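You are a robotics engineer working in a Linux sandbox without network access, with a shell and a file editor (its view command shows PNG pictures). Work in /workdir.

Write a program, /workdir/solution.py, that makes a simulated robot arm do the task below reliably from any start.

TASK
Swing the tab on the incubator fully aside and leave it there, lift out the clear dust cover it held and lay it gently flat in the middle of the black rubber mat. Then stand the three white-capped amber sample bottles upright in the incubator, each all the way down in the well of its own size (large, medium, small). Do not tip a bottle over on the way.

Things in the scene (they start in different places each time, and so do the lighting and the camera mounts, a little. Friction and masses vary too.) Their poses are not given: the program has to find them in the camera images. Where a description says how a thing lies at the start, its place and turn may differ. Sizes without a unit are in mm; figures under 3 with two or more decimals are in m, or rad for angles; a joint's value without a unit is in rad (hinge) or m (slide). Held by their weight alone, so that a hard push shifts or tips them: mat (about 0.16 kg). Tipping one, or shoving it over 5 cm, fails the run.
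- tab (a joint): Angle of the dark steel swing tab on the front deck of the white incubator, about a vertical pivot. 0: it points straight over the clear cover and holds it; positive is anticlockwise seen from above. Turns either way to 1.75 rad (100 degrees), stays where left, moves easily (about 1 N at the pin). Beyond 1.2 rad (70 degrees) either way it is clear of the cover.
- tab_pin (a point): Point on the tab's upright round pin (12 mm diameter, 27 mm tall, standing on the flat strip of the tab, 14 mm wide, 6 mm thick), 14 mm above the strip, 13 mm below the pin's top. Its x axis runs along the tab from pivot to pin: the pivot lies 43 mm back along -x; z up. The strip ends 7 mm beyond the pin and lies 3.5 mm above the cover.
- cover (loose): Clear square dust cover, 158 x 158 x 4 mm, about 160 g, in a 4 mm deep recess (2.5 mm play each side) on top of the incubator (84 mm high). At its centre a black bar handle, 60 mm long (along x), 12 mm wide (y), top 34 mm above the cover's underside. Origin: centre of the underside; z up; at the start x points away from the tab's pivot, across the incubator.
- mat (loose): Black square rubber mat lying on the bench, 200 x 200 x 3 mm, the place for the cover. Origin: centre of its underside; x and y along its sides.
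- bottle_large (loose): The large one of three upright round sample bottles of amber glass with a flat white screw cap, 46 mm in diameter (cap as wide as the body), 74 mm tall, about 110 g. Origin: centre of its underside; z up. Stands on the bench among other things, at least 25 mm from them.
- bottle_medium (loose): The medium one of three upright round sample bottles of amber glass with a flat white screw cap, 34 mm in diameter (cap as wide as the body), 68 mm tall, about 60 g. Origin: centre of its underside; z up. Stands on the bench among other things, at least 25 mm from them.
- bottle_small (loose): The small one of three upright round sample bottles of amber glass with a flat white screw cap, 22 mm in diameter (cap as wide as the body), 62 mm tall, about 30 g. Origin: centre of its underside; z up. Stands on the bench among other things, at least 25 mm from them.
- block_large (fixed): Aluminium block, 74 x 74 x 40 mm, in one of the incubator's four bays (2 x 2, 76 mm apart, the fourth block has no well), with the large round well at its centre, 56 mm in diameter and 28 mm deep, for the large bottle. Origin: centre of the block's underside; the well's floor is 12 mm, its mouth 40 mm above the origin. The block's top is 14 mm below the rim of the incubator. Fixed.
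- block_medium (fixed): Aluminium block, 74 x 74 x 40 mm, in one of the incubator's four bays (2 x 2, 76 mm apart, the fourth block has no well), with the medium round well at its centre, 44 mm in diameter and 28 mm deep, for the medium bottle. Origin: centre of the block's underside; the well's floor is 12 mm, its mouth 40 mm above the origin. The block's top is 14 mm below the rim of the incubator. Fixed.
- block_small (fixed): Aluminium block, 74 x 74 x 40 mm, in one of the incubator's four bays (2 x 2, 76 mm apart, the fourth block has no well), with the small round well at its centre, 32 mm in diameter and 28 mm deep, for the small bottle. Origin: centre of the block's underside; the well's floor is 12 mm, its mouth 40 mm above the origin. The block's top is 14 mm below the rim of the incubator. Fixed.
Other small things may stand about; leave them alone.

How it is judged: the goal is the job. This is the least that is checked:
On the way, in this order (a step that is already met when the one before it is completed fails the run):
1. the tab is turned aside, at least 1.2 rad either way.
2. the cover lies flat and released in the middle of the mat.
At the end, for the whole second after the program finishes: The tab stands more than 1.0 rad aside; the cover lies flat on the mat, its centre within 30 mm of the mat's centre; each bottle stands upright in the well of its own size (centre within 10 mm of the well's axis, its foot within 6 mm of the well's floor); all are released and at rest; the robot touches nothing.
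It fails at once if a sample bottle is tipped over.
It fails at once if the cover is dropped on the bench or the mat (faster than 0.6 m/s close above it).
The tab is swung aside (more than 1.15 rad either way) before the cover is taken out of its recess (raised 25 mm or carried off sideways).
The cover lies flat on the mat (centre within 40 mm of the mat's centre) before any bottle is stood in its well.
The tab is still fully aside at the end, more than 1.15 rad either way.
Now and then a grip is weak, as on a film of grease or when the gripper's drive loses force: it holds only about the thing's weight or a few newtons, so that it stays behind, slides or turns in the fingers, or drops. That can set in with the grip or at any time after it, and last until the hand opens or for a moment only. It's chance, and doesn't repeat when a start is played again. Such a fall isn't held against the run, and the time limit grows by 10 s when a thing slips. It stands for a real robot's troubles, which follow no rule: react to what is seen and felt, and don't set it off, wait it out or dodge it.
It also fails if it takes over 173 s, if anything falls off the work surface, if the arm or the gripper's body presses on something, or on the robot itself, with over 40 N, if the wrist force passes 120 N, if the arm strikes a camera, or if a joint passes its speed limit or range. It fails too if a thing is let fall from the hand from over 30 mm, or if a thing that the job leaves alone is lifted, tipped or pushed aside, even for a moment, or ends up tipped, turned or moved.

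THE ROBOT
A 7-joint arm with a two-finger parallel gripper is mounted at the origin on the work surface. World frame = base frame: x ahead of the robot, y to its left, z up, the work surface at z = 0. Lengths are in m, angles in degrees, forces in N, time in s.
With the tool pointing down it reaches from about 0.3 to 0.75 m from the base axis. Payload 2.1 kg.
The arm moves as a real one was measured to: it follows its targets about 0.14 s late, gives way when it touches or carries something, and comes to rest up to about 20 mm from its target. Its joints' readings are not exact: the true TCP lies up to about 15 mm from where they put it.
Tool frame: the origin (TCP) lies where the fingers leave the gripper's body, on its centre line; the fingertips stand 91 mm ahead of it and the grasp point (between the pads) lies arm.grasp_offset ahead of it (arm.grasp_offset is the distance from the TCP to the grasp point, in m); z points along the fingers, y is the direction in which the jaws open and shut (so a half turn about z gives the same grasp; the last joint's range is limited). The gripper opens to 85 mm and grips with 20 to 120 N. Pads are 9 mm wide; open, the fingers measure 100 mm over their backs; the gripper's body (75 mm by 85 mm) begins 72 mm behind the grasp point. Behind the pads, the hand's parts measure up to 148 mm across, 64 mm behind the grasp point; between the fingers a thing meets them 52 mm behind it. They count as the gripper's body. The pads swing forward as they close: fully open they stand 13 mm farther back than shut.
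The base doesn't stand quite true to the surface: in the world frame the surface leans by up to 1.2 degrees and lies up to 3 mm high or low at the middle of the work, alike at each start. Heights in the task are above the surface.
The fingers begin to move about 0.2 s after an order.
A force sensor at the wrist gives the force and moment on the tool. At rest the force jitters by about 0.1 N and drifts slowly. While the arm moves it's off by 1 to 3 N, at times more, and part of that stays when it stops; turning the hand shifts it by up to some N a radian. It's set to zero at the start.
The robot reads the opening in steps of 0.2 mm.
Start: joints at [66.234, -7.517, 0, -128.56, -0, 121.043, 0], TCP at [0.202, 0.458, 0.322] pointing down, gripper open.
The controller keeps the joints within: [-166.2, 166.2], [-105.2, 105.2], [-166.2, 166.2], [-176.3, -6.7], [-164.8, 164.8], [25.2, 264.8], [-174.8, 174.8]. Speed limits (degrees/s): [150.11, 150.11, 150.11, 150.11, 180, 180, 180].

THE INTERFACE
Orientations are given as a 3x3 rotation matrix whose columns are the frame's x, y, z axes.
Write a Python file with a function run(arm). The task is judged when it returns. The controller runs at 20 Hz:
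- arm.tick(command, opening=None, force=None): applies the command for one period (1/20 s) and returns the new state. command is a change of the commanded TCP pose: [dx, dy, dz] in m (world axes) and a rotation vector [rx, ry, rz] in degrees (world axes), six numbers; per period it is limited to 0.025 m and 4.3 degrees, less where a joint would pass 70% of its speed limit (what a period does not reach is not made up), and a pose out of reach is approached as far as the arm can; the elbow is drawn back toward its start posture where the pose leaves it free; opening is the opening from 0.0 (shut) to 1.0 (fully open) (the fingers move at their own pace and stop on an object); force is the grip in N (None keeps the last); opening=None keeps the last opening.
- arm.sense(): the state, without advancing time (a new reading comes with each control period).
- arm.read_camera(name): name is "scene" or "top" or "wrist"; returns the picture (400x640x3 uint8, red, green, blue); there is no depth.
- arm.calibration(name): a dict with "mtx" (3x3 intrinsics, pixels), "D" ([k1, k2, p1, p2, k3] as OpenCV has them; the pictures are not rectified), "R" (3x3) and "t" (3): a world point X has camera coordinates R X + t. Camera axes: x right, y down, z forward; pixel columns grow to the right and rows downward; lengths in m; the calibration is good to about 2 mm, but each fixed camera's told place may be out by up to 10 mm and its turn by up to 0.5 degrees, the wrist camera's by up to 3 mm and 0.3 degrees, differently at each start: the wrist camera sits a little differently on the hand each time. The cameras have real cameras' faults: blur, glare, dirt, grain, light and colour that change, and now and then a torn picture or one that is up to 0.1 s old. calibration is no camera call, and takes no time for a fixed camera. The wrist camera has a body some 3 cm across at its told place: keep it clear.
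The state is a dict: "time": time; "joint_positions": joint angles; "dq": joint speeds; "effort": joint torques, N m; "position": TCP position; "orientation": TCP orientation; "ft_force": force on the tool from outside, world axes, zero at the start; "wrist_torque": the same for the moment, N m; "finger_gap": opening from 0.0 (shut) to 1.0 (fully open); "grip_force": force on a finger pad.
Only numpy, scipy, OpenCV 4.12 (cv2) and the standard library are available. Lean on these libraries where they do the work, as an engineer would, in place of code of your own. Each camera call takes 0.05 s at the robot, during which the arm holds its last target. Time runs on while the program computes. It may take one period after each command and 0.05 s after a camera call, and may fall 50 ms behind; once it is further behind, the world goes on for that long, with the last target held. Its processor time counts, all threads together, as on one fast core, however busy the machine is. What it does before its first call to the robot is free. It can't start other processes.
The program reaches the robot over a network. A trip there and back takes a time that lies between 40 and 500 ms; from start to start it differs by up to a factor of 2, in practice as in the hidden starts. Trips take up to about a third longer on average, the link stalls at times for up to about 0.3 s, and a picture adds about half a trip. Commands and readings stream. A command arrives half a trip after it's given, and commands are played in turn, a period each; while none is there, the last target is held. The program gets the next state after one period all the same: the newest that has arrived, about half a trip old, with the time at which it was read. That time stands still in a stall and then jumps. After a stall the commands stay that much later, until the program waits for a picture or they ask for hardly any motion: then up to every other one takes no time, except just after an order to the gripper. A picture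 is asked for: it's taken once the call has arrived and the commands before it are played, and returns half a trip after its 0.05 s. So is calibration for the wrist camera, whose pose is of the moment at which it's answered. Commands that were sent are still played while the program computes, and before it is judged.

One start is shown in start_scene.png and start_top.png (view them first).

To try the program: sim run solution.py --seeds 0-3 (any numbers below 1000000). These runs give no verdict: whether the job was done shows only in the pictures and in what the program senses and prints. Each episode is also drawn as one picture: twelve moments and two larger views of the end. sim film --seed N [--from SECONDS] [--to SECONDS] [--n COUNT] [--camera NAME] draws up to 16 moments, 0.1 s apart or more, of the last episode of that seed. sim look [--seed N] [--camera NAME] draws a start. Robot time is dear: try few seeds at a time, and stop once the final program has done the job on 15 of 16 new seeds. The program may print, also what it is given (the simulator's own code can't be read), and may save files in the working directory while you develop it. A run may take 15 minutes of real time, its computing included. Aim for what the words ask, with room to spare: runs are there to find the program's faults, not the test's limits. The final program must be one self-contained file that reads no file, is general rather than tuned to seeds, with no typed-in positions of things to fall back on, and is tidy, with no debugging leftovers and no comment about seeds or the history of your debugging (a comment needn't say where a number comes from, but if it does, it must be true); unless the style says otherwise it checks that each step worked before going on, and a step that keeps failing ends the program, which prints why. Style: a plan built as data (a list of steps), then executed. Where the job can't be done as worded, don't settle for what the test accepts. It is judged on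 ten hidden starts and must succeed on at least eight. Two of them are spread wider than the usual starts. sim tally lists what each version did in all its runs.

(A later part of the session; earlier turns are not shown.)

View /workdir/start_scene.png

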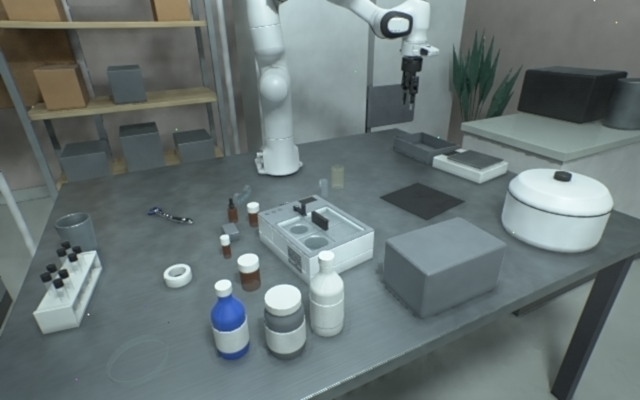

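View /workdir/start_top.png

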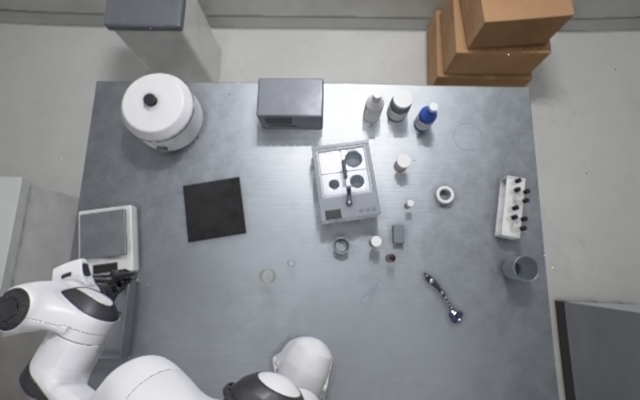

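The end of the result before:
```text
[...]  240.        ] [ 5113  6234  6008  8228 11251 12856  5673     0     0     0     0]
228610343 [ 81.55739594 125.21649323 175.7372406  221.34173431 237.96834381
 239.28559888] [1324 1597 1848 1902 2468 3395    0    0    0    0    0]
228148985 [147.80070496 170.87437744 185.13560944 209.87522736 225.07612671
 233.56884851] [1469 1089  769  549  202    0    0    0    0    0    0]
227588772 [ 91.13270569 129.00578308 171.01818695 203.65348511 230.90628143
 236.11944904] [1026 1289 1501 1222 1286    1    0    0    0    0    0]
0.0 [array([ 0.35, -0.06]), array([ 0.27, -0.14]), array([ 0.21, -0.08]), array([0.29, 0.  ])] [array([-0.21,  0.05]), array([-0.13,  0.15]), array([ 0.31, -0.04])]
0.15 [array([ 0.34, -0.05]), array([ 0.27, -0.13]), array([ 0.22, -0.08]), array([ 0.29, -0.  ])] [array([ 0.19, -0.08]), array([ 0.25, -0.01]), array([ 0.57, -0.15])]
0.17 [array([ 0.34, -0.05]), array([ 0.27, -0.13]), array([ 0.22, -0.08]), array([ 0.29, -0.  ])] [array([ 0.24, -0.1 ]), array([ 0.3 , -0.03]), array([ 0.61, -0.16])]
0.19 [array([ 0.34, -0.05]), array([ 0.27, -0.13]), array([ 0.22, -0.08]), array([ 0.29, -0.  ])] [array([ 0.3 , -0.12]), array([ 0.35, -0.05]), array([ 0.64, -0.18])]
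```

```bash
cd /workdir && wc solution.py && sed -n 1,520p solution.py
```

```bash
cd /workdir && sed -n '521,$p' solution.py | head -c 29000
```

```text
 1070  6425 52472 solution.py
"""Opens the incubator, lays its cover on the mat and stands three sample bottles in their wells.

The top camera gives the rough places of the incubator and the mat. Everything that has to be
exact is measured with the wrist camera, by fitting the things' outlines to edges in the picture,
so that the errors of the joint readings largely cancel. The job is the list PLAN at the end.
"""
import itertools
from collections import namedtuple

import cv2
import numpy as np
from scipy import fft
from scipy.optimize import least_squares
from scipy.spatial.transform import Rotation

cv2.setNumThreads(1)

# ------------------------------------------------------------------ shapes (m)
# The incubator's frame lies on the bench under the middle of its bays, x away from the tab's pivot.
# Rectangles are (x from, x to, y from, y to).
RIM, BLOCK_TOP, WELL_FLOOR, COVER_SEAT = 0.084, 0.070, 0.042, 0.080
BODY = (-0.1546, 0.096, -0.0947, 0.0947)
RECESS = (-0.0815, 0.0815, -0.0815, 0.0815)
DISPLAY = (-0.1516, -0.1216, 0.030, 0.080)
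BUTTONS = [(-0.1365, y) for y in (-0.075, -0.055, -0.035)]
BAYS = [(x, y) for x in (-0.038, 0.038) for y in (-0.038, 0.038)]
PIVOT_X, TAB_ARM, STRIP_TOP, PIN_TOP, PIN_WIDTH = -0.107, 0.043, 0.0935, 0.1205, 0.012
COVER, COVER_TOP = (-0.079, 0.079, -0.079, 0.079), 0.004
HANDLE, HANDLE_TOP, HANDLE_WIDTH = (-0.030, 0.030, -0.006, 0.006), 0.034, 0.012
MAT, MAT_TOP = (-0.1, 0.1, -0.1, 0.1), 0.003
CAP = 0.020
FULL_GAP = 0.085
PAD_FACE, PAD_END = 0.043, 0.0775       # where the open pads appear in the tool frame: y and z
GRIP_SHARE = 0.4                        # the upper part of a bottle that goes between the pads

# `outline` is the radius that a bottle's edges show in the pictures, `well` the radius of its well.
Size = namedtuple("Size", "name radius outline height well")
SIZES = (Size("large", 0.023, 0.02265, 0.074, 0.028),
         Size("medium", 0.017, 0.01645, 0.068, 0.022),
         Size("small", 0.011, 0.0105, 0.062, 0.016))


class StepFailed(Exception):
    """A step did not have the effect it should have."""


def require(condition, why):
    if not condition:
        raise StepFailed(why)


# ------------------------------------------------------------------ poses (4 x 4 matrices)
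def pose(p=(0, 0, 0), rotvec=(0, 0, 0)):
    T = np.eye(4)
    T[:3, :3] = Rotation.from_rotvec(rotvec).as_matrix()
    T[:3, 3] = p
    return T


def flat(x, y, z=0.0, yaw=0.0):
    return pose((x, y, z), (0, 0, yaw))


def apply(T, points):
    return np.asarray(points, float) @ T[:3, :3].T + T[:3, 3]


def twist(start, end):
    """The shift and the rotation vector, in world axes, that lead from one pose to another."""
    return np.append(end[:3, 3] - start[:3, 3], Rotation.from_matrix(end[:3, :3] @ start[:3, :3].T).as_rotvec())


def twisted(T, change):
    moved = pose(T[:3, 3] + change[:3], change[3:])
    moved[:3, :3] = moved[:3, :3] @ T[:3, :3]
    return moved


def yaw_of(T):
    return np.arctan2(T[1, 0], T[0, 0])


def wrap(angle, period=2 * np.pi):
    return (angle + period / 2) % period - period / 2


def finger_length(gap):
    """From the TCP to the fingertips; the pads swing back as they open."""
    return 0.091 - 0.013 * (gap / FULL_GAP) ** 2


def hand_at(point, yaw, ahead=0.0):
    """The hand pointing down, with `point` lying `ahead` of the TCP."""
    return flat(point[0], point[1], point[2] + ahead, yaw) @ np.diag([1.0, -1.0, -1.0, 1.0])


def backed_off(hand, distance):
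    return hand @ pose((0, 0, -distance))


def tilt_of(T):
    """The angle between a frame's z axis and the vertical."""
    return np.arccos(min(abs(T[2, 2]), 1.0))


def apart(a, b):
    """The distance between two frames, seen from above."""
    return np.linalg.norm((a - b)[:2, 3])


def raised(T, height):
    return pose((0, 0, height)) @ T


# ------------------------------------------------------------------ pictures
def camera_pose(calibration):
    T = np.eye(4)
    T[:3, :3], T[:3, 3] = calibration["R"], calibration["t"]
    return np.linalg.inv(T)


class View:
    """A picture with its camera's pose; wrist pictures also have the hand's pose and opening."""

    def __init__(self, image, calibration, camera, hand=None, gap=None):
        self.K, self.D = np.array(calibration["mtx"], float), np.array(calibration["D"], float)
        self.camera, self.hand = camera, hand
        self.light = cv2.GaussianBlur(image.astype(np.float32), (0, 0), 0.6) + 25.0
        self.tone = np.log(self.light.mean(-1))
        self.clear = np.zeros(image.shape[:2], np.uint8)
        self.clear[4:-4, 4:-4] = 1
        if hand is not None:
            self.mask_gripper(gap)

    def mask_gripper(self, gap):
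        tip, half = finger_length(gap), gap / 2
        boxes = [((-0.007, 0.008), (half - 0.003, half + 0.012), (0.0, tip + 0.002)),
                 ((-0.014, 0.014), (half - 0.001, half + 0.030), (0.0, tip - 0.044)),
                 ((-0.019, 0.019), (half - 0.012, half + 0.036), (-0.02, tip - 0.060)),
                 ((-0.019, 0.030), (0.0, 0.080), (-0.04, 0.010))]
        for box, side in itertools.product(boxes, (1, -1)):
            corners = np.array(list(itertools.product(*box))) * (1, side, 1)
            cv2.fillConvexPoly(self.clear, cv2.convexHull(self.project(apply(self.hand, corners)).astype(np.int32)), 0)

    def project(self, points):
        X = (np.asarray(points, float) - self.camera[:3, 3]) @ self.camera[:3, :3]
        depth = np.maximum(X[..., 2], 1e-3)
        x, y = X[..., 0] / depth, X[..., 1] / depth
        r2 = np.minimum(x * x + y * y, 2.5)
        lens = 1 + r2 * (self.D[0] + r2 * self.D[1])
        return np.stack([x * lens * self.K[0, 0] + self.K[0, 2], y * lens * self.K[1, 1] + self.K[1, 2]], -1)

    def sample(self, layer, pixels):
        grid = pixels.reshape(-1, pixels.shape[-2], 2).astype(np.float32)
        values = cv2.remap(layer, grid, None, cv2.INTER_LINEAR, borderMode=cv2.BORDER_REPLICATE)
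        return values.reshape(pixels.shape[:-1] + layer.shape[2:])

    def sees(self, pixels):
        """Which pixels lie in the picture and off the gripper."""
        return self.sample(self.clear, pixels) > 0

    def plan(self, X, Y, z):
        """The picture as it would lie on a level grid, and where that is seen."""
        pixels = self.project(np.dstack([X, Y, np.full(X.shape, z)]))
        return self.sample(self.tone, pixels), self.sees(pixels)


# ------------------------------------------------------------------ outlines
# An outline is an array of short pieces of edge (piece, point, xyz), running anticlockwise seen from
# above, and a shade for each piece: -1 if the inside is the darker side, 1 if the brighter, 0 if either.
POINTS = 6


def pieces(points, shade):
    points = np.asarray(points, float).reshape(-1, POINTS, 3)
    return points, np.full(len(points), shade)


def join(*outlines):
    return np.concatenate([o[0] for o in outlines]), np.concatenate([o[1] for o in outlines])


def line(a, b, shade=0, piece=0.025):
    a, b = np.array(a, float), np.array(b, float)
    n = POINTS * max(1, round(np.linalg.norm(b - a) / piece))
    return pieces(a + np.outer((np.arange(n) + 0.5) / n, b - a), shade)


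def rectangle(box, z, shade=0, piece=0.025):
    x0, x1, y0, y1 = box
    corners = [(x0, y0, z), (x1, y0, z), (x1, y1, z), (x0, y1, z)]
    return join(*[line(corners[i - 1], corners[i], shade, piece) for i in range(4)])


def circle(x, y, z, r, shade=0, count=8, start=0.0, sweep=2 * np.pi):
    a = start + sweep * (np.arange(count * POINTS) + 0.5) / (count * POINTS)
    return pieces(np.column_stack([x + r * np.cos(a), y + r * np.sin(a), np.full(len(a), z)]), shade)


def bottle_outline(size, eye, foot=True):
    """What is seen of a bottle at the origin from `eye`; without `foot`, only its cap."""
    r, h = size.outline, size.height
    top = circle(0, 0, h, r, 0, 10)
    distance = np.hypot(eye[0], eye[1])
    if distance < r + 0.010:
        return top
    facing, half = np.arctan2(eye[1], eye[0]), np.arccos(r / distance)
    cap = join(top, circle(0, 0, h - CAP, r, 1, 3, facing - 0.7 * half, 1.4 * half))
    a, b = (r * np.array([np.cos(t), np.sin(t)]) for t in (facing - half, facing + half))
    body = join(circle(0, 0, 0.0015, r, -1, 4, facing - 0.9 * half, 1.8 * half),
                line((*a, h - CAP), (*a, 0), -1), line((*b, 0), (*b, h - CAP), -1))
    return join(cap, body) if foot else cap


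def pad_outline(side):
    """The edges of an open finger's pad that the wrist camera sees, in the tool frame."""
    y, z = side * PAD_FACE, PAD_END
    return join(line((0.0045, y, z - 0.040), (0.0045, y, z - 0.001), 0, 0.010),
                line((-0.0035, y, z), (0.0035, y, z), 0, 0.004),
                line((-0.0045, y + side * 0.0015, z - 0.0005), (-0.0045, y + side * 0.006, z - 0.0005), 0, 0.002))


PADS = join(pad_outline(1), pad_outline(-1))
HOUSING = join(rectangle(BODY, RIM), rectangle(RECESS, RIM), rectangle(DISPLAY, RIM, -1, 0.012))
INCUBATOR = join(HOUSING, circle(PIVOT_X, 0, STRIP_TOP + 0.0025, 0.005, 1, 4),
                 *[circle(x, y, RIM + 0.001, 0.006, 0, 4) for x, y in BUTTONS])
CLOSED_INCUBATOR = join(HOUSING, rectangle(HANDLE, COVER_SEAT + 0.02, -1, 0.012),
                        rectangle((PIVOT_X - 0.01, PIVOT_X + 0.05, -0.007, 0.007), STRIP_TOP, -1, 0.02))
TAB = join(*[line((0.008, y, STRIP_TOP), (0.036, y, STRIP_TOP), 0, 0.009) for y in (-0.007, 0.007)],
           line((-0.0115, 0.006, STRIP_TOP), (-0.0115, -0.006, STRIP_TOP), 0, 0.006),
           circle(TAB_ARM, 0, PIN_TOP, 0.006, 0, 6))
MAT_OUTLINE = rectangle(MAT, MAT_TOP, -1)
COVER_EDGE = rectangle(COVER, COVER_TOP)
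HANDLE_EDGE = rectangle(HANDLE, HANDLE_TOP, 0, 0.012)
COVER_OUTLINE = join(COVER_EDGE, HANDLE_EDGE)
DARK_BAR = rectangle((-0.033, 0.033, -0.008, 0.008), 0.02, -1, 0.012)


# ------------------------------------------------------------------ matching outlines to pictures
def placed(view, T, outline):
    return view, apply(T, outline[0]), outline[1]


def edge_profiles(view, points, shade, offsets):
    """The contrast across each piece when shifted by each offset (pixels); its pixels and normals."""
    pixels = view.project(points)
    along = np.gradient(pixels, axis=1)
    along /= np.linalg.norm(along, axis=-1, keepdims=True) + 1e-9
    inward = np.stack([along[..., 1], -along[..., 0]], -1)
    at = pixels[:, :, None] + inward[:, :, None] * offsets[:, None]
    half = 0.75 * inward[:, :, None]
    inside, outside = (view.sample(view.light, at + side).mean(1) for side in (half, -half))
    step = 2 * (inside - outside) / (inside + outside).mean(1, keepdims=True)
    signed = np.maximum(step.mean(-1) * shade[:, None], 0)
    return np.where(shade[:, None] == 0, np.sqrt((step ** 2).mean(-1)), signed), pixels, inward


def support(parts, masked=True):
    """How well placed outlines lie on edges, from 0 to 1, averaged over their visible pieces."""
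    values = []
    for view, points, shade in parts:
        contrast, pixels, _ = edge_profiles(view, points, shade, np.array([-0.7, 0, 0.7]))
        contrast = contrast.max(1)[view.sees(pixels).all(1) | (not masked)]
        values.extend(contrast / (contrast + 0.05))
    return sum(values) / max(len(values), 8)


def nearest_edges(view, points, shade, reach, masked):
    """For each piece: the pixels of the edge found within reach, their normals, a weight, if it is seen."""
    offsets = np.arange(-reach - 0.5, reach + 0.75, 0.5)
    contrast, pixels, inward = edge_profiles(view, points, shade, offsets)
    before, here, after = contrast[:, :-2], contrast[:, 1:-1], contrast[:, 2:]
    peaks = here * (here >= np.maximum(before, after))
    best = np.arange(len(peaks)), np.argmax(peaks * np.exp(-0.5 * (offsets[1:-1] / reach) ** 2), 1)
    a, b, c = before[best], peaks[best], after[best]
    shift = offsets[1:-1][best[1]] + 0.25 * np.clip((c - a) / np.maximum(2 * b - a - c, 1e-6), -1, 1)
    seen = view.sees(pixels).all(1) | (not masked)
    weight = seen * (b > 0.012) * np.sqrt(np.minimum(b / 0.06, 1))
    return pixels + inward * shift[:, None, None], inward, weight, seen


def fit_edges(model, start, spread, reaches, masked=True):
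    """Moves the placed outlines model(x) onto the edges in their pictures, searching ever closer.

    `spread` says how far each parameter may be from `start`. Returns the parameters and the
    share of the visible pieces that lie on an edge.
    """
    start, spread = np.array(start, float), np.array(spread, float)
    u = np.zeros(len(start))
    for reach in reaches:
        edges = [nearest_edges(*part, reach, masked) for part in model(start + u * spread)]
        weight, seen = (np.concatenate([e[k] for e in edges]) for k in (2, 3))

        def misses(v):
            return np.concatenate([((view.project(points) - pixels) * inward).sum(-1).mean(1)
                                   for (view, points, _), (pixels, inward, _, _) in zip(model(start + v * spread), edges)])

        miss = misses(u)
        slope = np.column_stack([(misses(u + d) - miss) * 100 for d in np.eye(len(u)) / 100])
        miss = miss - slope @ u

        def residuals(v):
            e = (miss + slope @ v) / (0.25 + 0.1 * reach)
            return np.append(weight * np.sign(e) * np.sqrt(np.log1p(e * e)), 0.7 * v)

        u = least_squares(residuals, u, method="lm", max_nfev=200).x
    return start + u * spread, np.sum((np.abs(miss + slope @ u) < 0.9) & (weight > 0)) / max(seen.sum(), 8)


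def fit_pose(view, outline, T, spread, reaches):
    x, share = fit_edges(lambda x: [placed(view, T @ pose(x[:3], x[3:]), outline)], np.zeros(6), spread, reaches)
    return T @ pose(x[:3], x[3:]), share


def search_outline(view, outline, centre, half, cell, yaws):
    """The level pose that matches an outline best within `half` (x, y) of `centre`, and its score."""
    points, shade = outline
    X, Y = np.meshgrid(*[c + np.arange(-h, h, cell) for c, h in zip(centre, half)], indexing="ij")
    plan, seen = view.plan(X, Y, centre[2] + np.median(points[..., 2]))
    gx, gy = np.gradient(cv2.GaussianBlur(plan, (0, 0), 0.8))
    size = np.hypot(gx, gy) + 1e-9
    gx, gy, strength = gx / size, gy / size, seen * size / (size + 0.02)
    fields = [cv2.GaussianBlur(f * strength, (0, 0), 0.7) for f in (gx, gy, gx * gx - gy * gy, 2 * gx * gy)]
    shape = [fft.next_fast_len(n + int(np.abs(points[..., :2]).max() / cell), real=True) for n in X.shape]
    spectra = fft.rfft2(np.array(fields), shape)
    matches = []
    for yaw in yaws:
        turned = apply(flat(0, 0, 0, yaw), points)[..., :2]
        along = np.gradient(turned, axis=1)
        along /= np.linalg.norm(along, axis=-1, keepdims=True)
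        nx, ny, s = -along[..., 1], along[..., 0], shade[:, None]
        cells = tuple(np.moveaxis(np.round(-turned / cell).astype(int) % shape, -1, 0))
        kernels = np.zeros([4] + shape, np.float32)
        for kernel, w in zip(kernels, (s * nx, s * ny, (s == 0) * (nx * nx - ny * ny), (s == 0) * 2 * nx * ny)):
            np.add.at(kernel, cells, w / nx.size)
        score = fft.irfft2((spectra * fft.rfft2(kernels)).sum(0), shape)[:X.shape[0], :X.shape[1]]
        at = np.unravel_index(np.argmax(score), score.shape)
        matches.append((score[at], X[at], Y[at], yaw))
    score, x, y, yaw = max(matches)
    return flat(x, y, centre[2], yaw), score


# ------------------------------------------------------------------ finding the things
def degrees(start, stop, step):
    return np.radians(np.arange(start, stop + step / 2, step))


def mount_error(views):
    """How far the open fingers appear shifted in the tool frame, and the fit's share."""
    def model(x):
        return [placed(v, v.hand @ pose(x), PADS) for v in views]

    steps = np.arange(-0.005, 0.0051, 0.001)
    start = max(itertools.product(steps, steps, [0]), key=lambda x: support(model(x), masked=False))
    return fit_edges(model, start, [0.002] * 3, (2.5, 1.5, 1), masked=False)


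def find_incubator(view, near, search=False):
    if search:
        near, _ = search_outline(view, CLOSED_INCUBATOR, near[:3, 3], (0.2, 0.2), 0.002, yaw_of(near) + degrees(-6, 6, 1.5))
    return fit_pose(view, INCUBATOR, near, [0.004, 0.004, 0.008, 0.02, 0.02, 0.02], (6, 3, 2, 1.5))


def find_tab(sights):
    """The tab's angle from (view, incubator pose) pairs, and its support."""
    def model(x):
        return [placed(view, T @ flat(PIVOT_X, 0, 0, x[0]), TAB) for view, T in sights]

    start = max(np.arange(-1.8, 1.8, 0.02), key=lambda angle: support(model([angle])))
    x, _ = fit_edges(model, [start], [0.03], (1.5,))
    return x[0], support(model(x))


def fit_cover(view, near):
    """The pose of the cover close to the pose `near`, and how well both its edge and its handle fit."""
    T, share = fit_pose(view, COVER_OUTLINE, near, [0.005, 0.005, 0.01, 0.08, 0.08, 0.05], (9, 5, 2.5, 1.5))
    return T, share * min(support([placed(view, T, part)]) for part in (COVER_EDGE, HANDLE_EDGE)) ** 0.5


def find_cover(view, place, yaw):
    """The cover somewhere about `place`: on the bench, on the incubator or leaning between the two."""
    fits = []
    for z, outline, leans in ((MAT_TOP, COVER_OUTLINE, [(0, 0)]), (RIM, COVER_OUTLINE, [(0, 0)]),
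                              (RIM, DARK_BAR, [(0, 0), (0.2, 0), (-0.2, 0), (0, 0.2), (0, -0.2)]),
                              (RIM / 2, DARK_BAR, [(0.55, 0), (-0.55, 0), (0.35, 0), (-0.35, 0), (0, 0.55), (0, -0.55)])):
        level, _ = search_outline(view, outline, (*place[:2], z), (0.2, 0.2), 0.0025, yaw + degrees(-45, 45, 3))
        for lean in leans:
            fits.append(fit_cover(view, level @ pose((0, 0, 0.02), (*lean, 0)) @ pose((0, 0, -0.02))))
    return max(fits, key=lambda fit: fit[1])


def find_wells(view, incubator):
    """The bay of each size's well, and the support of the least clear one."""
    score = {(size, bay): support([placed(view, incubator, circle(*bay, BLOCK_TOP, size.well + 0.0005, -1, 12))])
             for size in SIZES for bay in BAYS}
    bays = max(itertools.permutations(BAYS, 3), key=lambda b: sum(score[pair] for pair in zip(SIZES, b)))
    return dict(zip(SIZES, bays)), min(score[pair] for pair in zip(SIZES, bays))


def roundness(view, X, Y, z, radius):
    """How much of a circle is seen about each grid point at a height: the match and the part in view."""
    r = radius / (X[1, 0] - X[0, 0])
    i, j = np.mgrid[-int(r) - 3:int(r) + 4, -int(r) - 3:int(r) + 4]
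    ring = np.exp(-0.5 * (np.hypot(i, j) - r) ** 2)
    ring, turn = ring / ring.sum(), 2 * np.arctan2(j, i)
    plan, seen = view.plan(X, Y, z)
    gy, gx = (cv2.Sobel(plan, -1, a, 1 - a) / 8 for a in (1, 0))
    energy = gx * gx + gy * gy + 0.012 ** 2
    return (cv2.filter2D(seen * (gx * gx - gy * gy) / energy, -1, ring * np.cos(turn))
            + cv2.filter2D(seen * 2 * gx * gy / energy, -1, ring * np.sin(turn)),
            cv2.filter2D(seen.astype(np.float32), -1, ring))


def bottle_candidates(views, size, X, Y, allowed):
    """The places on the grid where a cap and a foot of this size may be, the likeliest first."""
    score = 0
    for z, weight in ((size.height, 0.65), (0.0, 0.35)):
        match, seen = np.sum([roundness(v, X, Y, z, size.outline) for v in views], 0)
        score = score + weight * cv2.dilate(match / np.maximum(seen, 0.8), np.ones((3, 3)))
    score = cv2.GaussianBlur(score, (0, 0), 1) * allowed
    peaks = np.argwhere((score == cv2.dilate(score, np.ones((9, 9)))) & (score > 0.05))
    return [np.array([X[p], Y[p], 0.0]) for p in sorted(map(tuple, peaks), key=lambda p: -score[p])[:24]]


def cap_doubt(view, size, bottle):
    """How unlike a white cap the top looks: uneven, dull for this picture, or no brighter than the glass."""
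    eye = apply(np.linalg.inv(bottle), view.camera[:3, 3])
    top = np.concatenate([circle(0, 0, size.height, k * size.radius, 0, 2)[0] for k in (0.2, 0.7)])
    glass = circle(0, 0, (size.height - CAP) / 2, size.radius, 0, 2, np.arctan2(eye[1], eye[0]) - 0.6, 1.2)[0]
    top, glass = (view.sample(view.tone, view.project(apply(bottle, points))) for points in (top, glass))
    leads = np.median(top) - np.array([np.median(view.tone[view.clear > 0][::50]), np.median(glass)])
    return 2 * max(top.std() - 0.02, 0) + 0.5 * np.maximum(0.1 - leads, 0).sum()


def fit_bottle(view, size, near, spread, reaches, foot=True):
    """The pose of a bottle close to the pose `near`, and how well it fits from 0 to 1."""
    outline = bottle_outline(size, apply(np.linalg.inv(near), view.camera[:3, 3]), foot)

    def at(x):
        return near @ pose(x[:3] + (0, 0, size.height), (x[3], x[4], 0)) @ pose((0, 0, -size.height))

    x, share = fit_edges(lambda x: [placed(view, at(x), outline)], np.zeros(5), [spread] * 3 + [0.015] * 2, reaches)
    return at(x), (share + support([placed(view, at(x), outline)])) / 2


def find_bottle(views, size, X, Y, allowed, upright):
    """The best standing bottle of this size on the grid, as (quality, pose); `upright` has the bench's lean."""
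    found = [(0.0, None)]
    for place in bottle_candidates(views, size, X, Y, allowed):
        near, feet, qualities = pose(place) @ upright, [], []
        for view in views:
            if view.sees(view.project(place + circle(0, 0, size.height, size.radius)[0])).mean() > 0.7:
                bottle, quality = fit_bottle(view, size, near, 0.0035, (3.5, 1.5))
                feet.append(bottle[:3, 3])
                qualities.append(quality - cap_doubt(view, size, bottle))
        if feet:
            found.append((np.mean(qualities), pose(np.mean(feet, 0)) @ upright))
            if found[-1][0] > 0.75:
                break
    print("  ", size.name, np.sort([f[0] for f in found])[::-1][:4])  # DEV
    return max(found, key=lambda f: f[0])


def bottle_slide(view, size, grip):
    """How far a bottle gripped at `grip` (tool frame) has slid down between the pads."""
    r, h = size.outline, size.height
    eye = apply(np.linalg.inv(view.hand @ grip), view.camera[:3, 3])
    start = np.arctan2(eye[1], eye[0]) - 0.7
    outline = join(circle(0, 0, h - CAP, r, 1, 4, start, 1.4), circle(0, 0, h, r, 0, 2, start, 1.4),
                   circle(0, 0, h, r, 0, 4, start + np.pi, 1.4))

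    def match(slide):
        return max(support([placed(view, view.hand @ pose((x, y, slide)) @ grip, outline)], masked=False)
                   for x in (-0.0006, 0, 0.0006) for y in (-0.001, 0.001))

    slides = np.arange(-0.006, GRIP_SHARE * h, 0.001)
    matches = np.array([match(slide) for slide in slides])
    print("slide", slides[np.argmax(matches)].round(3), matches.max().round(2), matches[slides > 0.008].max().round(2))  # DEV
    return slides[np.argmax(matches - 0.05 * (slides > 0.005))]


# ------------------------------------------------------------------ the arm
PERIOD = 0.05
ACCELERATION, TURN_RATE = 1.2, np.radians(78)
LINKS = [(0, 0.333, 0), (0, 0, -1), (0, 0.316, 1), (0.0825, 0, 1), (-0.0825, 0.384, -1), (0, 0, 1), (0.088, 0, 1)]
FLANGE, TCP = 0.107, 0.2078
# The arm is pulled to its target as by springs, and a joint sticks until its torque (N m) leaves
# the band STEADY +- FRICTION. Joints 1 and 3 share their work and hardly stick together.
JOINT_STIFFNESS = np.diag([40.0, 30, 50, 25, 35, 25, 10])
FLANGE_STIFFNESS = np.diag([750.0, 750, 750, 15, 15, 15])
STEADY = np.array([0.0, -2.4, 0.0, 1.1, 0.0, 0.15, 0.03])
FRICTION = np.array([0.0, 1.8, 0.0, 1.15, 0.8, 0.35, 0.3])
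ELBOW_RETURN = 0.035    # how fast the controller draws joint 3 back to zero, per period
PADS_AHEAD = np.array([0.0, 0.0, 0.08])


def jacobians(joints):
    """The Jacobians at the flange and at the TCP; LINKS are (a, d, sin alpha) in modified DH form."""
    T, axes, origins = np.eye(4), [], []
    for (a, d, s), q in zip(LINKS, joints):
        c, cq, sq = 1 - abs(s), np.cos(q), np.sin(q)
        T = T @ np.array([[cq, -sq, 0, a], [sq * c, cq * c, -s, -s * d], [sq * s, cq * s, c, c * d], [0, 0, 0, 1]])
        axes.append(T[:3, 2])
        origins.append(T[:3, 3])
    return [np.hstack([np.cross(axes, T[:3, 3] + ahead * T[:3, 2] - origins), axes]).T for ahead in (FLANGE, TCP)]


def cylindrical(hand):
    """A hand pose as radius, bearing, height, yaw and the tilt from pointing down (x, y)."""
    tilt = np.cross((0, 0, -1), hand[:3, 2]) / np.sinc(tilt_of(hand) / np.pi)
    x, y, z = hand[:3, 3]
    return np.array([np.hypot(x, y), np.arctan2(y, x), z, yaw_of(pose(rotvec=-tilt) @ hand), *tilt[:2]])


def cartesian(r, bearing, z, yaw, tilt_x, tilt_y):
    return pose((r * np.cos(bearing), r * np.sin(bearing), z), (tilt_x, tilt_y, 0)) @ hand_at((0, 0, 0), yaw)


def ease(u):
    u = np.clip(u, 0, 1)
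```

```text
    return u * u * (3 - 2 * u)


class Robot:
    """Moves the hand with the joints' friction made up for, and takes pictures at rest."""

    def __init__(self, arm):
        self.arm, self.state = arm, arm.sense()
        self.goal = self.sent = self.hand
        self.sliding, self.trim = np.zeros(7), np.zeros(6)
        self.opening, self.force = 1.0, 40.0
        self.lens = arm.calibration("wrist")
        self.mount = np.linalg.inv(self.hand) @ camera_pose(self.lens)
        self.trips, self.last_order = [0.25], -1.0

    @property
    def hand(self):
        T = np.eye(4)
        T[:3, :3], T[:3, 3] = self.state["orientation"], self.state["position"]
        return T

    @property
    def gap(self):
        return self.state["finger_gap"] * FULL_GAP

    @property
    def time(self):
        return self.state["time"]

    @property
    def caught_up(self):
        """Whether the readings have had time to show the last motion ordered."""
        return self.time > self.last_order + np.median(self.trips) + 0.3

    def slide_joints(self, turns):
        self.sliding = np.clip(self.sliding + np.clip(turns / np.radians(0.03), -1, 1), -1, 1)

    def kinematics(self):
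        """The Jacobians at the flange and the TCP, the latter's inverse, and the joints' creep per period."""
        joints = np.radians(self.state["joint_positions"])
        at_flange, at_tcp = jacobians(joints)
        inverse = np.linalg.pinv(at_tcp, rcond=0.01)
        return at_flange, at_tcp, inverse, -ELBOW_RETURN * joints[2] * (np.eye(7) - inverse @ at_tcp)[2]

    def tick(self, goal=None):
        """One period toward `goal`, aiming past it by what the moving joints need to slide."""
        at_flange, at_tcp, inverse, turns = self.kinematics()
        if goal is not None:
            turns = turns + inverse @ twist(self.goal, goal)
            self.goal, self.last_order = goal, self.time
        self.slide_joints(turns)
        stiffness = JOINT_STIFFNESS + at_flange.T @ FLANGE_STIFFNESS @ at_flange
        lead = at_tcp @ np.linalg.solve(stiffness, STEADY + FRICTION * self.sliding)
        step = twist(self.sent, twisted(self.goal, lead + self.trim))
        step /= max(1, np.linalg.norm(step[:3]) / 0.024, np.linalg.norm(step[3:]) / np.radians(4.2))
        self.sent = twisted(self.sent, step)
        self.state = self.arm.tick(np.append(step[:3], np.degrees(step[3:])), self.opening, self.force)

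    def move(self, *goals, speed=0.3, watch=None):
        """Moves through poses in arcs about the base, rounding the corners a little."""
        start = here = cylindrical(self.goal)
        legs, begin = [], 0.0
        for goal in goals:
            there = cylindrical(goal)
            there[3] = there[1] + wrap(there[3] - there[1])
            change = there - here
            length = np.linalg.norm(change[:3] * (1, max(here[0], there[0]), 1))
            duration = max(0.25 + length / speed, np.sqrt(6 * length / ACCELERATION), 1.5 * np.linalg.norm(change[3:]) / TURN_RATE)
            legs.append((begin, duration, change))
            here, begin = there, begin + duration - min(0.25, 0.25 * duration)
        for t in np.arange(PERIOD, max(b + d for b, d, _ in legs) + PERIOD, PERIOD):
            goal = cartesian(*start + sum(change * ease((t - b) / d) for b, d, change in legs))
            self.trim = self.trim * np.exp(-apart(goal, self.goal) / 0.05)
            self.tick(goal)
            if watch:
                watch()

    def wait(self, ready, reading, tolerance):
        """Holds the goal until ready() and a reading has stopped changing, for 2.5 s at most."""
        history = [(self.time, reading())]
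        while self.time < history[0][0] + 2.5:
            self.tick()
            history.append((self.time, reading()))
            earlier = [value for t, value in history if t < self.time - 0.09]
            if ready() and earlier and np.linalg.norm(history[-1][1] - earlier[-1]) < tolerance:
                return

    def rest(self):
        self.wait(lambda: self.caught_up, lambda: apply(self.hand, [PADS_AHEAD, (0.05, 0, 0)]), 0.0005)

    def miss(self, point):
        return apply(self.goal, point) - apply(self.hand, point)

    def settle(self, tolerance, point=PADS_AHEAD):
        """Comes to rest with a point of the tool within `tolerance` of its goal sideways, if it can.

        A joint that stuck short of its goal is told which way to slide. For the other joints, what
        is missing is added to the command.
        """
        self.rest()
        for _ in range(4):
            print("   miss", np.round(self.miss(point) * 1000, 1), np.degrees(twist(self.hand, self.goal)[3:]).round(1), end="")  # DEV
            if np.linalg.norm(self.miss(point) @ self.goal[:3, :3] * (1, 0.8, 0.3)) < tolerance:
                break
            _, at_tcp, inverse, creep = self.kinematics()
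            turns = inverse @ twist(self.hand, self.goal)
            free = (FRICTION == 0) | (self.sliding * np.sign(turns) > 0.9) | (np.abs(creep) > np.radians(0.005))
            self.trim, self.last_order = self.trim + 0.8 * at_tcp @ (turns * free), self.time
            self.slide_joints(turns)
            self.rest()
        print()  # DEV

    def lower(self, goal, speed, limit, point=PADS_AHEAD):
        """Takes a point of the tool down a straight line, stopping if pushed back with `limit` N; returns if it was."""
        start, change = self.goal, twist(self.goal, goal)
        steps = max(1, int(np.linalg.norm(change[:3]) / speed / PERIOD))
        way, forces = start[:3, 2], []
        for i in itertools.count(1):
            miss = self.miss(point)
            self.trim[:3] += 0.05 * np.clip(miss - way * (miss @ way), -0.003, 0.003)
            self.tick(twisted(start, change * i / steps) if i <= steps else None)
            forces.append(self.state["ft_force"][2])
            if i > 4 and min(forces[-2:]) - np.mean(forces[:4]) > limit:
                self.tick(backed_off(self.goal, miss @ way - 0.001))
                self.rest()
                return True
            if i > steps and self.caught_up:
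                return False

    def set_gap(self, gap, force=None):
        self.opening, self.force = gap / FULL_GAP, force or self.force

    def grip(self, gap, force=None):
        """Opens or shuts the fingers and waits until they have moved and stopped."""
        before = self.gap
        self.set_gap(gap, force)
        self.wait(lambda: abs(self.gap - before) > 0.003 or abs(self.gap - gap) < 0.002, lambda: self.gap, 0.0005)

    def picture(self, name):
        before = self.arm.sense()["time"]
        image = self.arm.read_camera(name)
        self.state = self.arm.sense()
        self.trips.append(max(self.time - before - 0.05, 0) / 1.5)
        return image

    def look(self, rested=False):
        if not rested:
            self.rest()
        image = self.picture("wrist")
        return View(image, self.lens, self.hand @ self.mount, self.hand, self.gap)

    def overhead(self):
        calibration = self.arm.calibration("top")
        return View(self.picture("top"), calibration, camera_pose(calibration))


# ------------------------------------------------------------------ the job
TRAVEL = 0.30           # height of the TCP on the way with an empty hand
CARRY = 0.155           # height of the underside of a carried thing
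TRIAL_LIFT = 0.015      # a thing is lifted this far to see that the grip holds
TAB_ASIDE = 1.55
PIN_GRIP, BOTTLE_GRIP, COVER_GRIP, FIRM_GRIP = 20, 50, 70, 110
HANDLE_GAP = 0.040
COVER_BELOW = COVER_TOP + 0.007 + finger_length(HANDLE_WIDTH)     # from the TCP to the held cover's underside
REACH = (0.30, 0.82)
# Where the hand looks for bottles: bearing (degrees, positive away from the mat), radius and height.
SEARCH_POSTS = [(20, 0.59, 0.38), (42, 0.57, 0.38), (38, 0.70, 0.30), (18, 0.70, 0.30), (25, 0.48, 0.34),
                (50, 0.46, 0.34), (-5, 0.56, 0.38), (-30, 0.58, 0.38), (-55, 0.58, 0.38)]


class Job:
    """The parts of the job, and what is known about the things."""

    def __init__(self, arm):
        self.robot = Robot(arm)
        self.incubator = self.mat = self.cover = None       # poses
        self.tab = None                                     # angle
        self.bays, self.bottles = {}, {}                    # by size: the well's place, the pose on the bench
        self.grip = None                                    # the held bottle's pose in the tool frame
        self.gripped_again = set()                          # the things whose first grip was weak

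    # -------------------------------------------------------------- shared motions
    def travel(self, goal):
        """Goes to a pose with an empty hand, rising first unless it is near."""
        here, over = self.robot.goal, []
        if apart(goal, here) > 0.10:
            over = [raised(T, TRAVEL - T[2, 3]) for T in (here, goal) if T[2, 3] < TRAVEL - 0.005]
        self.robot.move(*over, goal)

    def look_down(self, place, yaw):
        self.robot.set_gap(FULL_GAP)
        self.travel(hand_at(place, yaw))
        return self.robot.look()

    def view_incubator(self, x=0.0, y=0.0, z=0.26, search=False):
        """Measures the incubator from above it; returns the picture and the pose."""
        for _ in range(2):
            view = self.look_down(apply(self.incubator, (x, y, z)), yaw_of(self.incubator))
            T, share = find_incubator(view, self.incubator, search)
            print("inc", np.round(T[:3, 3] * 1000, 1), round(share, 2))  # DEV
            if share > 0.5:
                self.incubator = T
                return view, T
        raise StepFailed("the wrist camera does not find the incubator")

    def holds(self, width):
        return self.robot.opening == 0 and abs(self.robot.gap - width) < 0.004

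    def watcher(self, thing, width):
        """A check that the thing is still held; it squeezes harder when the grip is felt to weaken."""
        def watch():
            require(self.holds(width), f"the {thing} is not in the fingers")
            if self.robot.force < FIRM_GRIP and self.robot.state["grip_force"] < 0.82 * self.robot.force:
                print(f"{self.robot.time:6.1f} s  the grip on the {thing} is weak")
                self.robot.set_gap(0, FIRM_GRIP)
        return watch

    def trial_lift(self, thing, width):
        """Lifts the thing a little. A weak grip is given up once, in favour of a fresh one."""
        watch = self.watcher(thing, width)
        self.robot.move(raised(self.robot.goal, TRIAL_LIFT), speed=0.06, watch=watch)
        self.robot.rest()
        watch()
        if self.robot.force == FIRM_GRIP and thing not in self.gripped_again:
            self.gripped_again.add(thing)
            raise StepFailed(f"the {thing} is held too weakly to be carried")

    def let_go(self, gap, distance):
        self.robot.grip(gap)
        self.robot.move(backed_off(self.robot.goal, distance), speed=0.12)

    # -------------------------------------------------------------- getting ready
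    def survey(self):
        """Finds the incubator and the mat, and corrects the wrist camera's mount by where the fingers appear."""
        robot = self.robot
        first = robot.look(rested=True)
        view = robot.overhead()
        middle, half = (0.5, 0, 0), (0.45, 0.7)
        self.incubator, score = search_outline(view, CLOSED_INCUBATOR, middle, half, 0.004, degrees(-88, 88, 4))
        require(score > 0.3, "the top camera does not find the incubator")
        self.mat, score = search_outline(view, MAT_OUTLINE, middle, half, 0.005, degrees(-44, 44, 4))
        require(score > 0.5, "the top camera does not find the mat")
        views = [first, self.view_mat()]
        sights = [self.view_incubator(0.0, 0.03, TRAVEL, search=True), self.view_incubator(-0.03)]
        self.tab, _ = find_tab(sights)
        views += [view for view, _ in sights]
        shift, share = mount_error(views)
        print("mount", np.round(shift * 1000, 2), share, "tab", self.tab, _)  # DEV
        require(share > 0.5 and np.abs(shift).max() < 0.008, "the fingers are not seen where they should be")
        robot.mount = pose(-shift) @ robot.mount
        self.mat = views[1].hand @ pose(-shift) @ np.linalg.inv(views[1].hand) @ self.mat
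        self.incubator = views[-1].hand @ pose(-shift) @ np.linalg.inv(views[-1].hand) @ self.incubator

    def view_mat(self):
        bearing = np.arctan2(self.mat[1, 3], self.mat[0, 3])
        view = self.look_down(self.mat[:3, 3] + (0.02 * np.cos(bearing), 0.02 * np.sin(bearing), TRAVEL), bearing)
        yaws = yaw_of(self.mat) + degrees(-6, 6, 2)
        near, _ = search_outline(view, MAT_OUTLINE, self.mat[:3, 3], (0.18, 0.18), 0.003, yaws)
        self.mat, share = fit_pose(view, MAT_OUTLINE, near, [0.004, 0.004, 0.008, 0.01, 0.01, 0.02], (6, 3, 1.5))
        print("mat", np.round(self.mat[:3, 3] * 1000, 1), round(share, 2))  # DEV
        require(share > 0.5, "the wrist camera does not find the mat")
        return view

    # -------------------------------------------------------------- the tab
    def swing_tab(self):
        """Takes the pin and leads it round the pivot to the nearer side, turning the hand with it."""
        robot = self.robot

        def on_pin(angle):
            tab = self.incubator @ flat(PIVOT_X, 0, 0, angle)
            return hand_at(apply(tab, (TAB_ARM, 0, STRIP_TOP + 0.009)), yaw_of(tab), finger_length(PIN_WIDTH))

        start, end = self.tab, np.copysign(TAB_ASIDE, self.tab)
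        robot.set_gap(HANDLE_GAP)
        self.travel(raised(on_pin(start), 0.028))
        robot.settle(0.003)
        require(not robot.lower(on_pin(start), 0.05, 6), "the fingers met something beside the pin")
        robot.settle(0.0018)
        robot.grip(0, PIN_GRIP)
        require(self.holds(PIN_WIDTH), "the pin is not in the fingers")
        for u in ease(np.linspace(0, 1, 10 + int(25 * abs(end - start)))):
            robot.tick(on_pin(start + u * (end - start)))
        robot.rest()
        self.let_go(HANDLE_GAP, 0.04)

    def tab_is_aside(self):
        self.tab, clarity = find_tab([self.view_incubator()])
        print("tab", self.tab, clarity)  # DEV
        return abs(self.tab) > 1.35 and clarity > 0.4

    def check_tab(self):
        require(self.tab_is_aside(), f"the tab is not seen aside but at {self.tab:.2f} rad")

    def recover_tab(self):
        if self.robot.gap < FULL_GAP - 0.005:
            self.let_go(HANDLE_GAP, 0.04)
        return self.tab_is_aside()

    # -------------------------------------------------------------- the cover
    def cover_grasp(self):
        """The hand's pose on the handle. Until it has been seen elsewhere, the cover lies in its recess."""
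        if self.cover is None:
            self.cover = self.incubator @ pose((0, 0, COVER_SEAT))
        if tilt_of(self.cover) < 0.07:
            return hand_at(self.cover[:3, 3], yaw_of(self.cover), COVER_BELOW)
        return self.cover @ hand_at((0, 0, 0), 0, COVER_BELOW)

    def pick_cover(self):
        robot, grasp = self.robot, self.cover_grasp()
        robot.set_gap(HANDLE_GAP)
        self.travel(backed_off(grasp, 0.036))
        robot.settle(0.004)
        require(not robot.lower(grasp, 0.05, 6), "the fingers met something beside the handle")
        robot.settle(0.0025)
        robot.grip(0, COVER_GRIP)
        self.trial_lift("cover", HANDLE_WIDTH)

    def lay_cover(self):
        robot, watch = self.robot, self.watcher("cover", HANDLE_WIDTH)
        yaw = yaw_of(self.cover) + wrap(yaw_of(self.mat) - yaw_of(self.cover), np.pi / 2)
        laid = hand_at(apply(self.mat, (0, 0, MAT_TOP)), yaw, COVER_BELOW)
        lifted = raised(robot.goal, CARRY + 0.08 * tilt_of(robot.goal) - TRIAL_LIFT - self.cover[2, 3])
        robot.move(lifted, raised(laid, CARRY), raised(laid, 0.035), speed=0.22, watch=watch)
        robot.settle(0.005)
        watch()
        touched = robot.lower(raised(laid, -0.018), 0.025, 3.0)
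        print("cover down", touched, (robot.hand[:3, 3] - laid[:3, 3]) * 1000, robot.state["ft_force"])  # DEV
        self.let_go(HANDLE_GAP, 0.04)
        self.cover = flat(*laid[:2, 3], self.mat[2, 3] + MAT_TOP, yaw)

    def cover_is_on_mat(self):
        """Measures the cover where it is expected, or else looks for it round about."""
        view = self.look_down(self.cover[:3, 3] + (0, 0, 0.21), yaw_of(self.cover))
        cover, quality = fit_cover(view, self.cover)
        for step in (0.0, 0.06, -0.06):
            if quality < 0.62:
                view = self.look_down((*apply(self.cover, (0.04, step, 0))[:2], 0.34), yaw_of(self.cover))
                cover, quality = find_cover(view, self.cover[:3, 3], yaw_of(self.cover))
                print("cover search", quality, cover[:3, 3] * 1000, np.degrees(tilt_of(cover)))  # DEV
                if quality > 0.3:
                    view = self.look_down(cover[:3, 3] + (0, 0, 0.22), yaw_of(cover))
                    cover, quality = fit_cover(view, cover)
        print("cover", quality, (cover - self.mat)[:3, 3] * 1000, np.degrees(tilt_of(cover)))  # DEV
        require(quality > 0.55, "the cover is not seen")
        self.cover = cover
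        return apart(cover, self.mat) < 0.015 and tilt_of(cover) < 0.1 and cover[2, 3] - self.mat[2, 3] < 0.02

    def check_cover(self):
        require(self.cover_is_on_mat(), "the cover does not lie flat in the middle of the mat")

    def recover_cover(self):
        robot = self.robot
        robot.rest()
        if self.holds(HANDLE_WIDTH):
            robot.lower(raised(self.cover_grasp(), -0.005), 0.025, 3.0)
        elif robot.opening == 0 and apart(robot.goal, self.cover_grasp()) > 0.03:
            self.cover = flat(*robot.hand[:2, 3], self.cover[2, 3], yaw_of(robot.hand))
        if robot.opening < 1:
            self.let_go(HANDLE_GAP, 0.04)
        return self.cover_is_on_mat()

    # -------------------------------------------------------------- the bottles
    def measure_wells(self):
        self.bays, clarity = find_wells(*self.view_incubator(0.01))
        print("wells", {s.name: b for s, b in self.bays.items()}, clarity)  # DEV
        require(clarity > 0.35, "the wells are not seen clearly")

    def distance_to_incubator(self, points):
        x, y = np.moveaxis(apply(np.linalg.inv(self.incubator), points)[..., :2], -1, 0)
        return np.hypot(x - np.clip(x, *BODY[:2]), y - np.clip(y, *BODY[2:]))

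    def search_bottles(self, sizes=SIZES):
        """Looks over the bench within reach, first on the side away from the mat."""
        X, Y = np.meshgrid(np.arange(0.15, REACH[1], 0.0025), np.arange(-0.7, 0.7, 0.0025), indexing="ij")
        allowed = ((np.hypot(X, Y) > REACH[0]) & (np.hypot(X, Y) < REACH[1])
                   & (self.distance_to_incubator(np.dstack([X, Y, 0 * X])) > 0.02))
        side = np.sign(self.incubator[1, 3] - self.mat[1, 3])
        upright = pose(-self.incubator[:3, 3]) @ self.incubator
        views, best = [], {size: (0.0, None) for size in sizes}
        for bearing, radius, height in SEARCH_POSTS:
            missing = [size for size in sizes if best[size][0] < 0.65]
            if not missing:
                break
            bearing = side * np.radians(bearing)
            views.append(self.look_down((radius * np.cos(bearing), radius * np.sin(bearing), height), bearing))
            for size in missing if len(views) > 1 else []:
                best[size] = max(best[size], find_bottle(views[-2:], size, X, Y, allowed, upright), key=lambda f: f[0])
        for size, (quality, bottle) in best.items():
            require(quality > 0.57, f"the {size.name} bottle is not found standing on the bench")
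            self.bottles[size] = bottle

    def grasp_yaw(self, size):
        """The hand's yaw, near the incubator's, that keeps the fingers' backs clear of tall neighbours."""
        foot = self.bottles[size][:3, 3]
        backs = np.array([(x, y * (size.radius + 0.040), 0) for x in (-0.014, 0.014) for y in (-1, -0.6, 0.6, 1)])

        def merit(turn):
            points = apply(flat(*foot, yaw_of(self.incubator) + turn), backs)
            room = [self.distance_to_incubator(points).min()]
            room += [np.linalg.norm(points[:, :2] - other[:2, 3], axis=1).min() - s.radius
                     for s, other in self.bottles.items() if s != size]
            return min(*room, 0.010) - 0.002 * abs(turn)

        return yaw_of(self.incubator) + max(degrees(-90, 90, 10), key=merit)

    def pick_bottle(self, size):
        robot, thing, width = self.robot, f"{size.name} bottle", 2 * size.radius
        yaw, depth = self.grasp_yaw(size), GRIP_SHARE * size.height

        def grasp_of(bottle):
            return hand_at(apply(bottle, (0, 0, size.height - depth)), yaw, finger_length(width))

        expected = self.bottles.pop(size)
        robot.set_gap(width + 0.022)
        self.travel(raised(grasp_of(expected), depth + 0.018))
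        view = robot.look()
        starts = [pose((x, y, 0)) @ expected for x in (-0.004, 0.004) for y in (-0.004, 0.004)]
        near, _ = max((fit_bottle(view, size, T, 0.005, (8, 4)) for T in starts), key=lambda fit: fit[1])
        bottle, quality = fit_bottle(view, size, near, 0.005, (3, 1.5))
        print(size.name, np.round(bottle[:3, 3] * 1000, 1), np.round((bottle - expected)[:3, 3] * 1000, 1), np.degrees(bottle[:2, 2]), round(quality, 2), np.degrees(yaw - yaw_of(self.incubator)).round())  # DEV
        require(quality > 0.5, f"the {thing} does not stand where it was seen")
        self.bottles[size], grasp = bottle, grasp_of(bottle)
        robot.move(raised(grasp, depth + 0.008))
        robot.settle(0.003)
        require(not robot.lower(grasp, 0.05, 5), f"the fingers met something beside the {thing}")
        robot.settle(0.0015)
        before = robot.hand
        robot.grip(0, BOTTLE_GRIP)
        # The pads centre the bottle and set it straight in the jaws' direction, but not across it.
        seen = np.linalg.inv(twisted(before, twist(before, robot.hand) / 2)) @ bottle
        self.grip = pose((seen[0, 3], 0, seen[2, 3]), (0, np.arctan2(seen[0, 2], seen[2, 2]), 0))
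        print("gripped", round(robot.gap * 1000, 1), np.round(seen[:3, 3] * 1000, 1))  # DEV
        self.trial_lift(thing, width)
        require(bottle_slide(robot.look(rested=True), size, self.grip) < 0.007, f"the {thing} slides in the fingers")

    def seat(self, size):
        return self.incubator @ pose((*self.bays[size], WELL_FLOOR))

    def seated(self, size):
        """The hand's pose with the held bottle's foot in the middle of its well's floor."""
        return hand_at(self.seat(size)[:3, 3], yaw_of(self.incubator)) @ pose(-self.grip[:3, 3])

    def carry_bottle(self, size, hand, height):
        """Carries the held bottle high over everything, to `height` above the pose `hand`."""
        over = [raised(T, CARRY - apply(T, self.grip[:3, 3])[2]) for T in (self.robot.goal, hand)]
        self.robot.move(*over, raised(hand, height), speed=0.28, watch=self.watcher(f"{size.name} bottle", 2 * size.radius))

    def insert_bottle(self, size):
        robot, foot = self.robot, self.grip[:3, 3]
        self.carry_bottle(size, self.seated(size), 0.062)
        view = robot.look()
        require(self.holds(2 * size.radius), f"the {size.name} bottle is not in the fingers")
        T, share = fit_pose(view, INCUBATOR, self.incubator, [0.002] * 3 + [0.005] * 3, (4, 2, 1.5))
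        print("local", (T - self.incubator)[:3, 3] * 1000, share)  # DEV
        if share > 0.6:
            self.incubator = T
        seated, slide = self.seated(size), max(bottle_slide(view, size, self.grip), 0)
        robot.move(raised(seated, BLOCK_TOP - WELL_FLOOR + 0.008 + slide))
        robot.settle(0.002, foot)
        touched = robot.lower(raised(seated, -0.012), 0.03, 3.0, foot)
        print("down", touched, np.round((apply(robot.hand, self.grip[:3, 3]) - self.seat(size)[:3, 3]) * 1000, 1), robot.state["ft_force"])  # DEV
        height = robot.hand[2, 3] - seated[2, 3]
        if height > 0.010:
            height -= bottle_slide(robot.look(), size, self.grip)
        require(height < 0.010, f"the {size.name} bottle does not go down into its well")
        robot.grip(2 * size.radius + 0.014)
        del self.bottles[size]
        robot.move(raised(seated, GRIP_SHARE * size.height + 0.015), speed=0.1)

    def stands_in_well(self, view, size):
        seat = self.seat(size)
        bottle, quality = fit_bottle(view, size, seat, 0.004, (8, 4, 2, 1.5), foot=False)
        print("seated", np.round((bottle - seat)[:3, 3] * 1000, 1), quality)  # DEV
        return quality > 0.5 and apart(bottle, seat) < 0.009 and abs(bottle[2, 3] - seat[2, 3]) < 0.012

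    def check_bottle(self, size):
        view = self.look_down(self.robot.goal[:3, 3] + (0, 0, 0.015), yaw_of(self.incubator))
        require(self.stands_in_well(view, size), f"the {size.name} bottle is not seen standing in its well")

    def recover_bottle(self, size):
        """Puts a bottle that is still held back where it stood, and looks for one that is lost."""
        robot, width = self.robot, 2 * size.radius
        robot.rest()
        home = self.bottles.get(size)
        at_home = home is not None and apart(robot.goal, home) < 0.03
        if self.holds(width):
            back = hand_at(home[:3, 3], self.grasp_yaw(size)) @ pose(-self.grip[:3, 3])
            if not at_home:
                self.carry_bottle(size, back, 0.035)
                robot.settle(0.003)
            robot.lower(raised(back, -0.006), 0.03, 3.0)
            at_home = True
        if robot.opening < 1:
            self.let_go(width + 0.016, 0.045)
        if at_home:
            return False
        self.bottles.pop(size, None)
        if self.stands_in_well(self.view_incubator(0.02)[0], size):
            return True
        self.search_bottles([size])
        return False

    def check_all(self):
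        """From above the incubator, where the hand then stays."""
        self.check_tab()
        view = self.robot.look(rested=True)
        for size in SIZES:
            require(self.stands_in_well(view, size), f"the {size.name} bottle is not seen standing in its well")


# A step's actions are run in turn and raise StepFailed if something is amiss. Before another try,
# `recover` frees the hand and looks again; it returns True if the step's aim turns out to be met.
Step = namedtuple("Step", "name actions recover args", defaults=(None, ()))
TRIES = 4

PLAN = [
    Step("find the incubator and the mat", [Job.survey]),
    Step("swing the tab aside", [Job.swing_tab, Job.check_tab], Job.recover_tab),
    Step("lay the cover on the mat", [Job.pick_cover, Job.lay_cover, Job.check_cover], Job.recover_cover),
    Step("tell the wells apart", [Job.measure_wells]),
    Step("find the bottles", [Job.search_bottles]),
    *[Step(f"stand the {size.name} bottle in its well",
           [Job.pick_bottle, Job.insert_bottle, Job.check_bottle], Job.recover_bottle, (size,)) for size in SIZES],
    Step("see that all is in place", [Job.check_all]),
]


def execute(job, step):
    """Tries a step a few times; returns why it failed in the end, or None."""
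    why = None
    for attempt in range(TRIES):
        try:
            if not (attempt and step.recover and step.recover(job, *step.args)):
                for action in step.actions:
                    action(job, *step.args)
            return None
        except StepFailed as failure:
            why = str(failure)
            print(f"{job.robot.time:6.1f} s  failed to {step.name}: {why}")
    return why


def run(arm):
    job = Job(arm)
    for step in PLAN:
        why = execute(job, step)
        if why:
            print(f"Stopped: could not {step.name}: {why}.")
            return
        print(f"{job.robot.time:6.1f} s  done: {step.name}")
```

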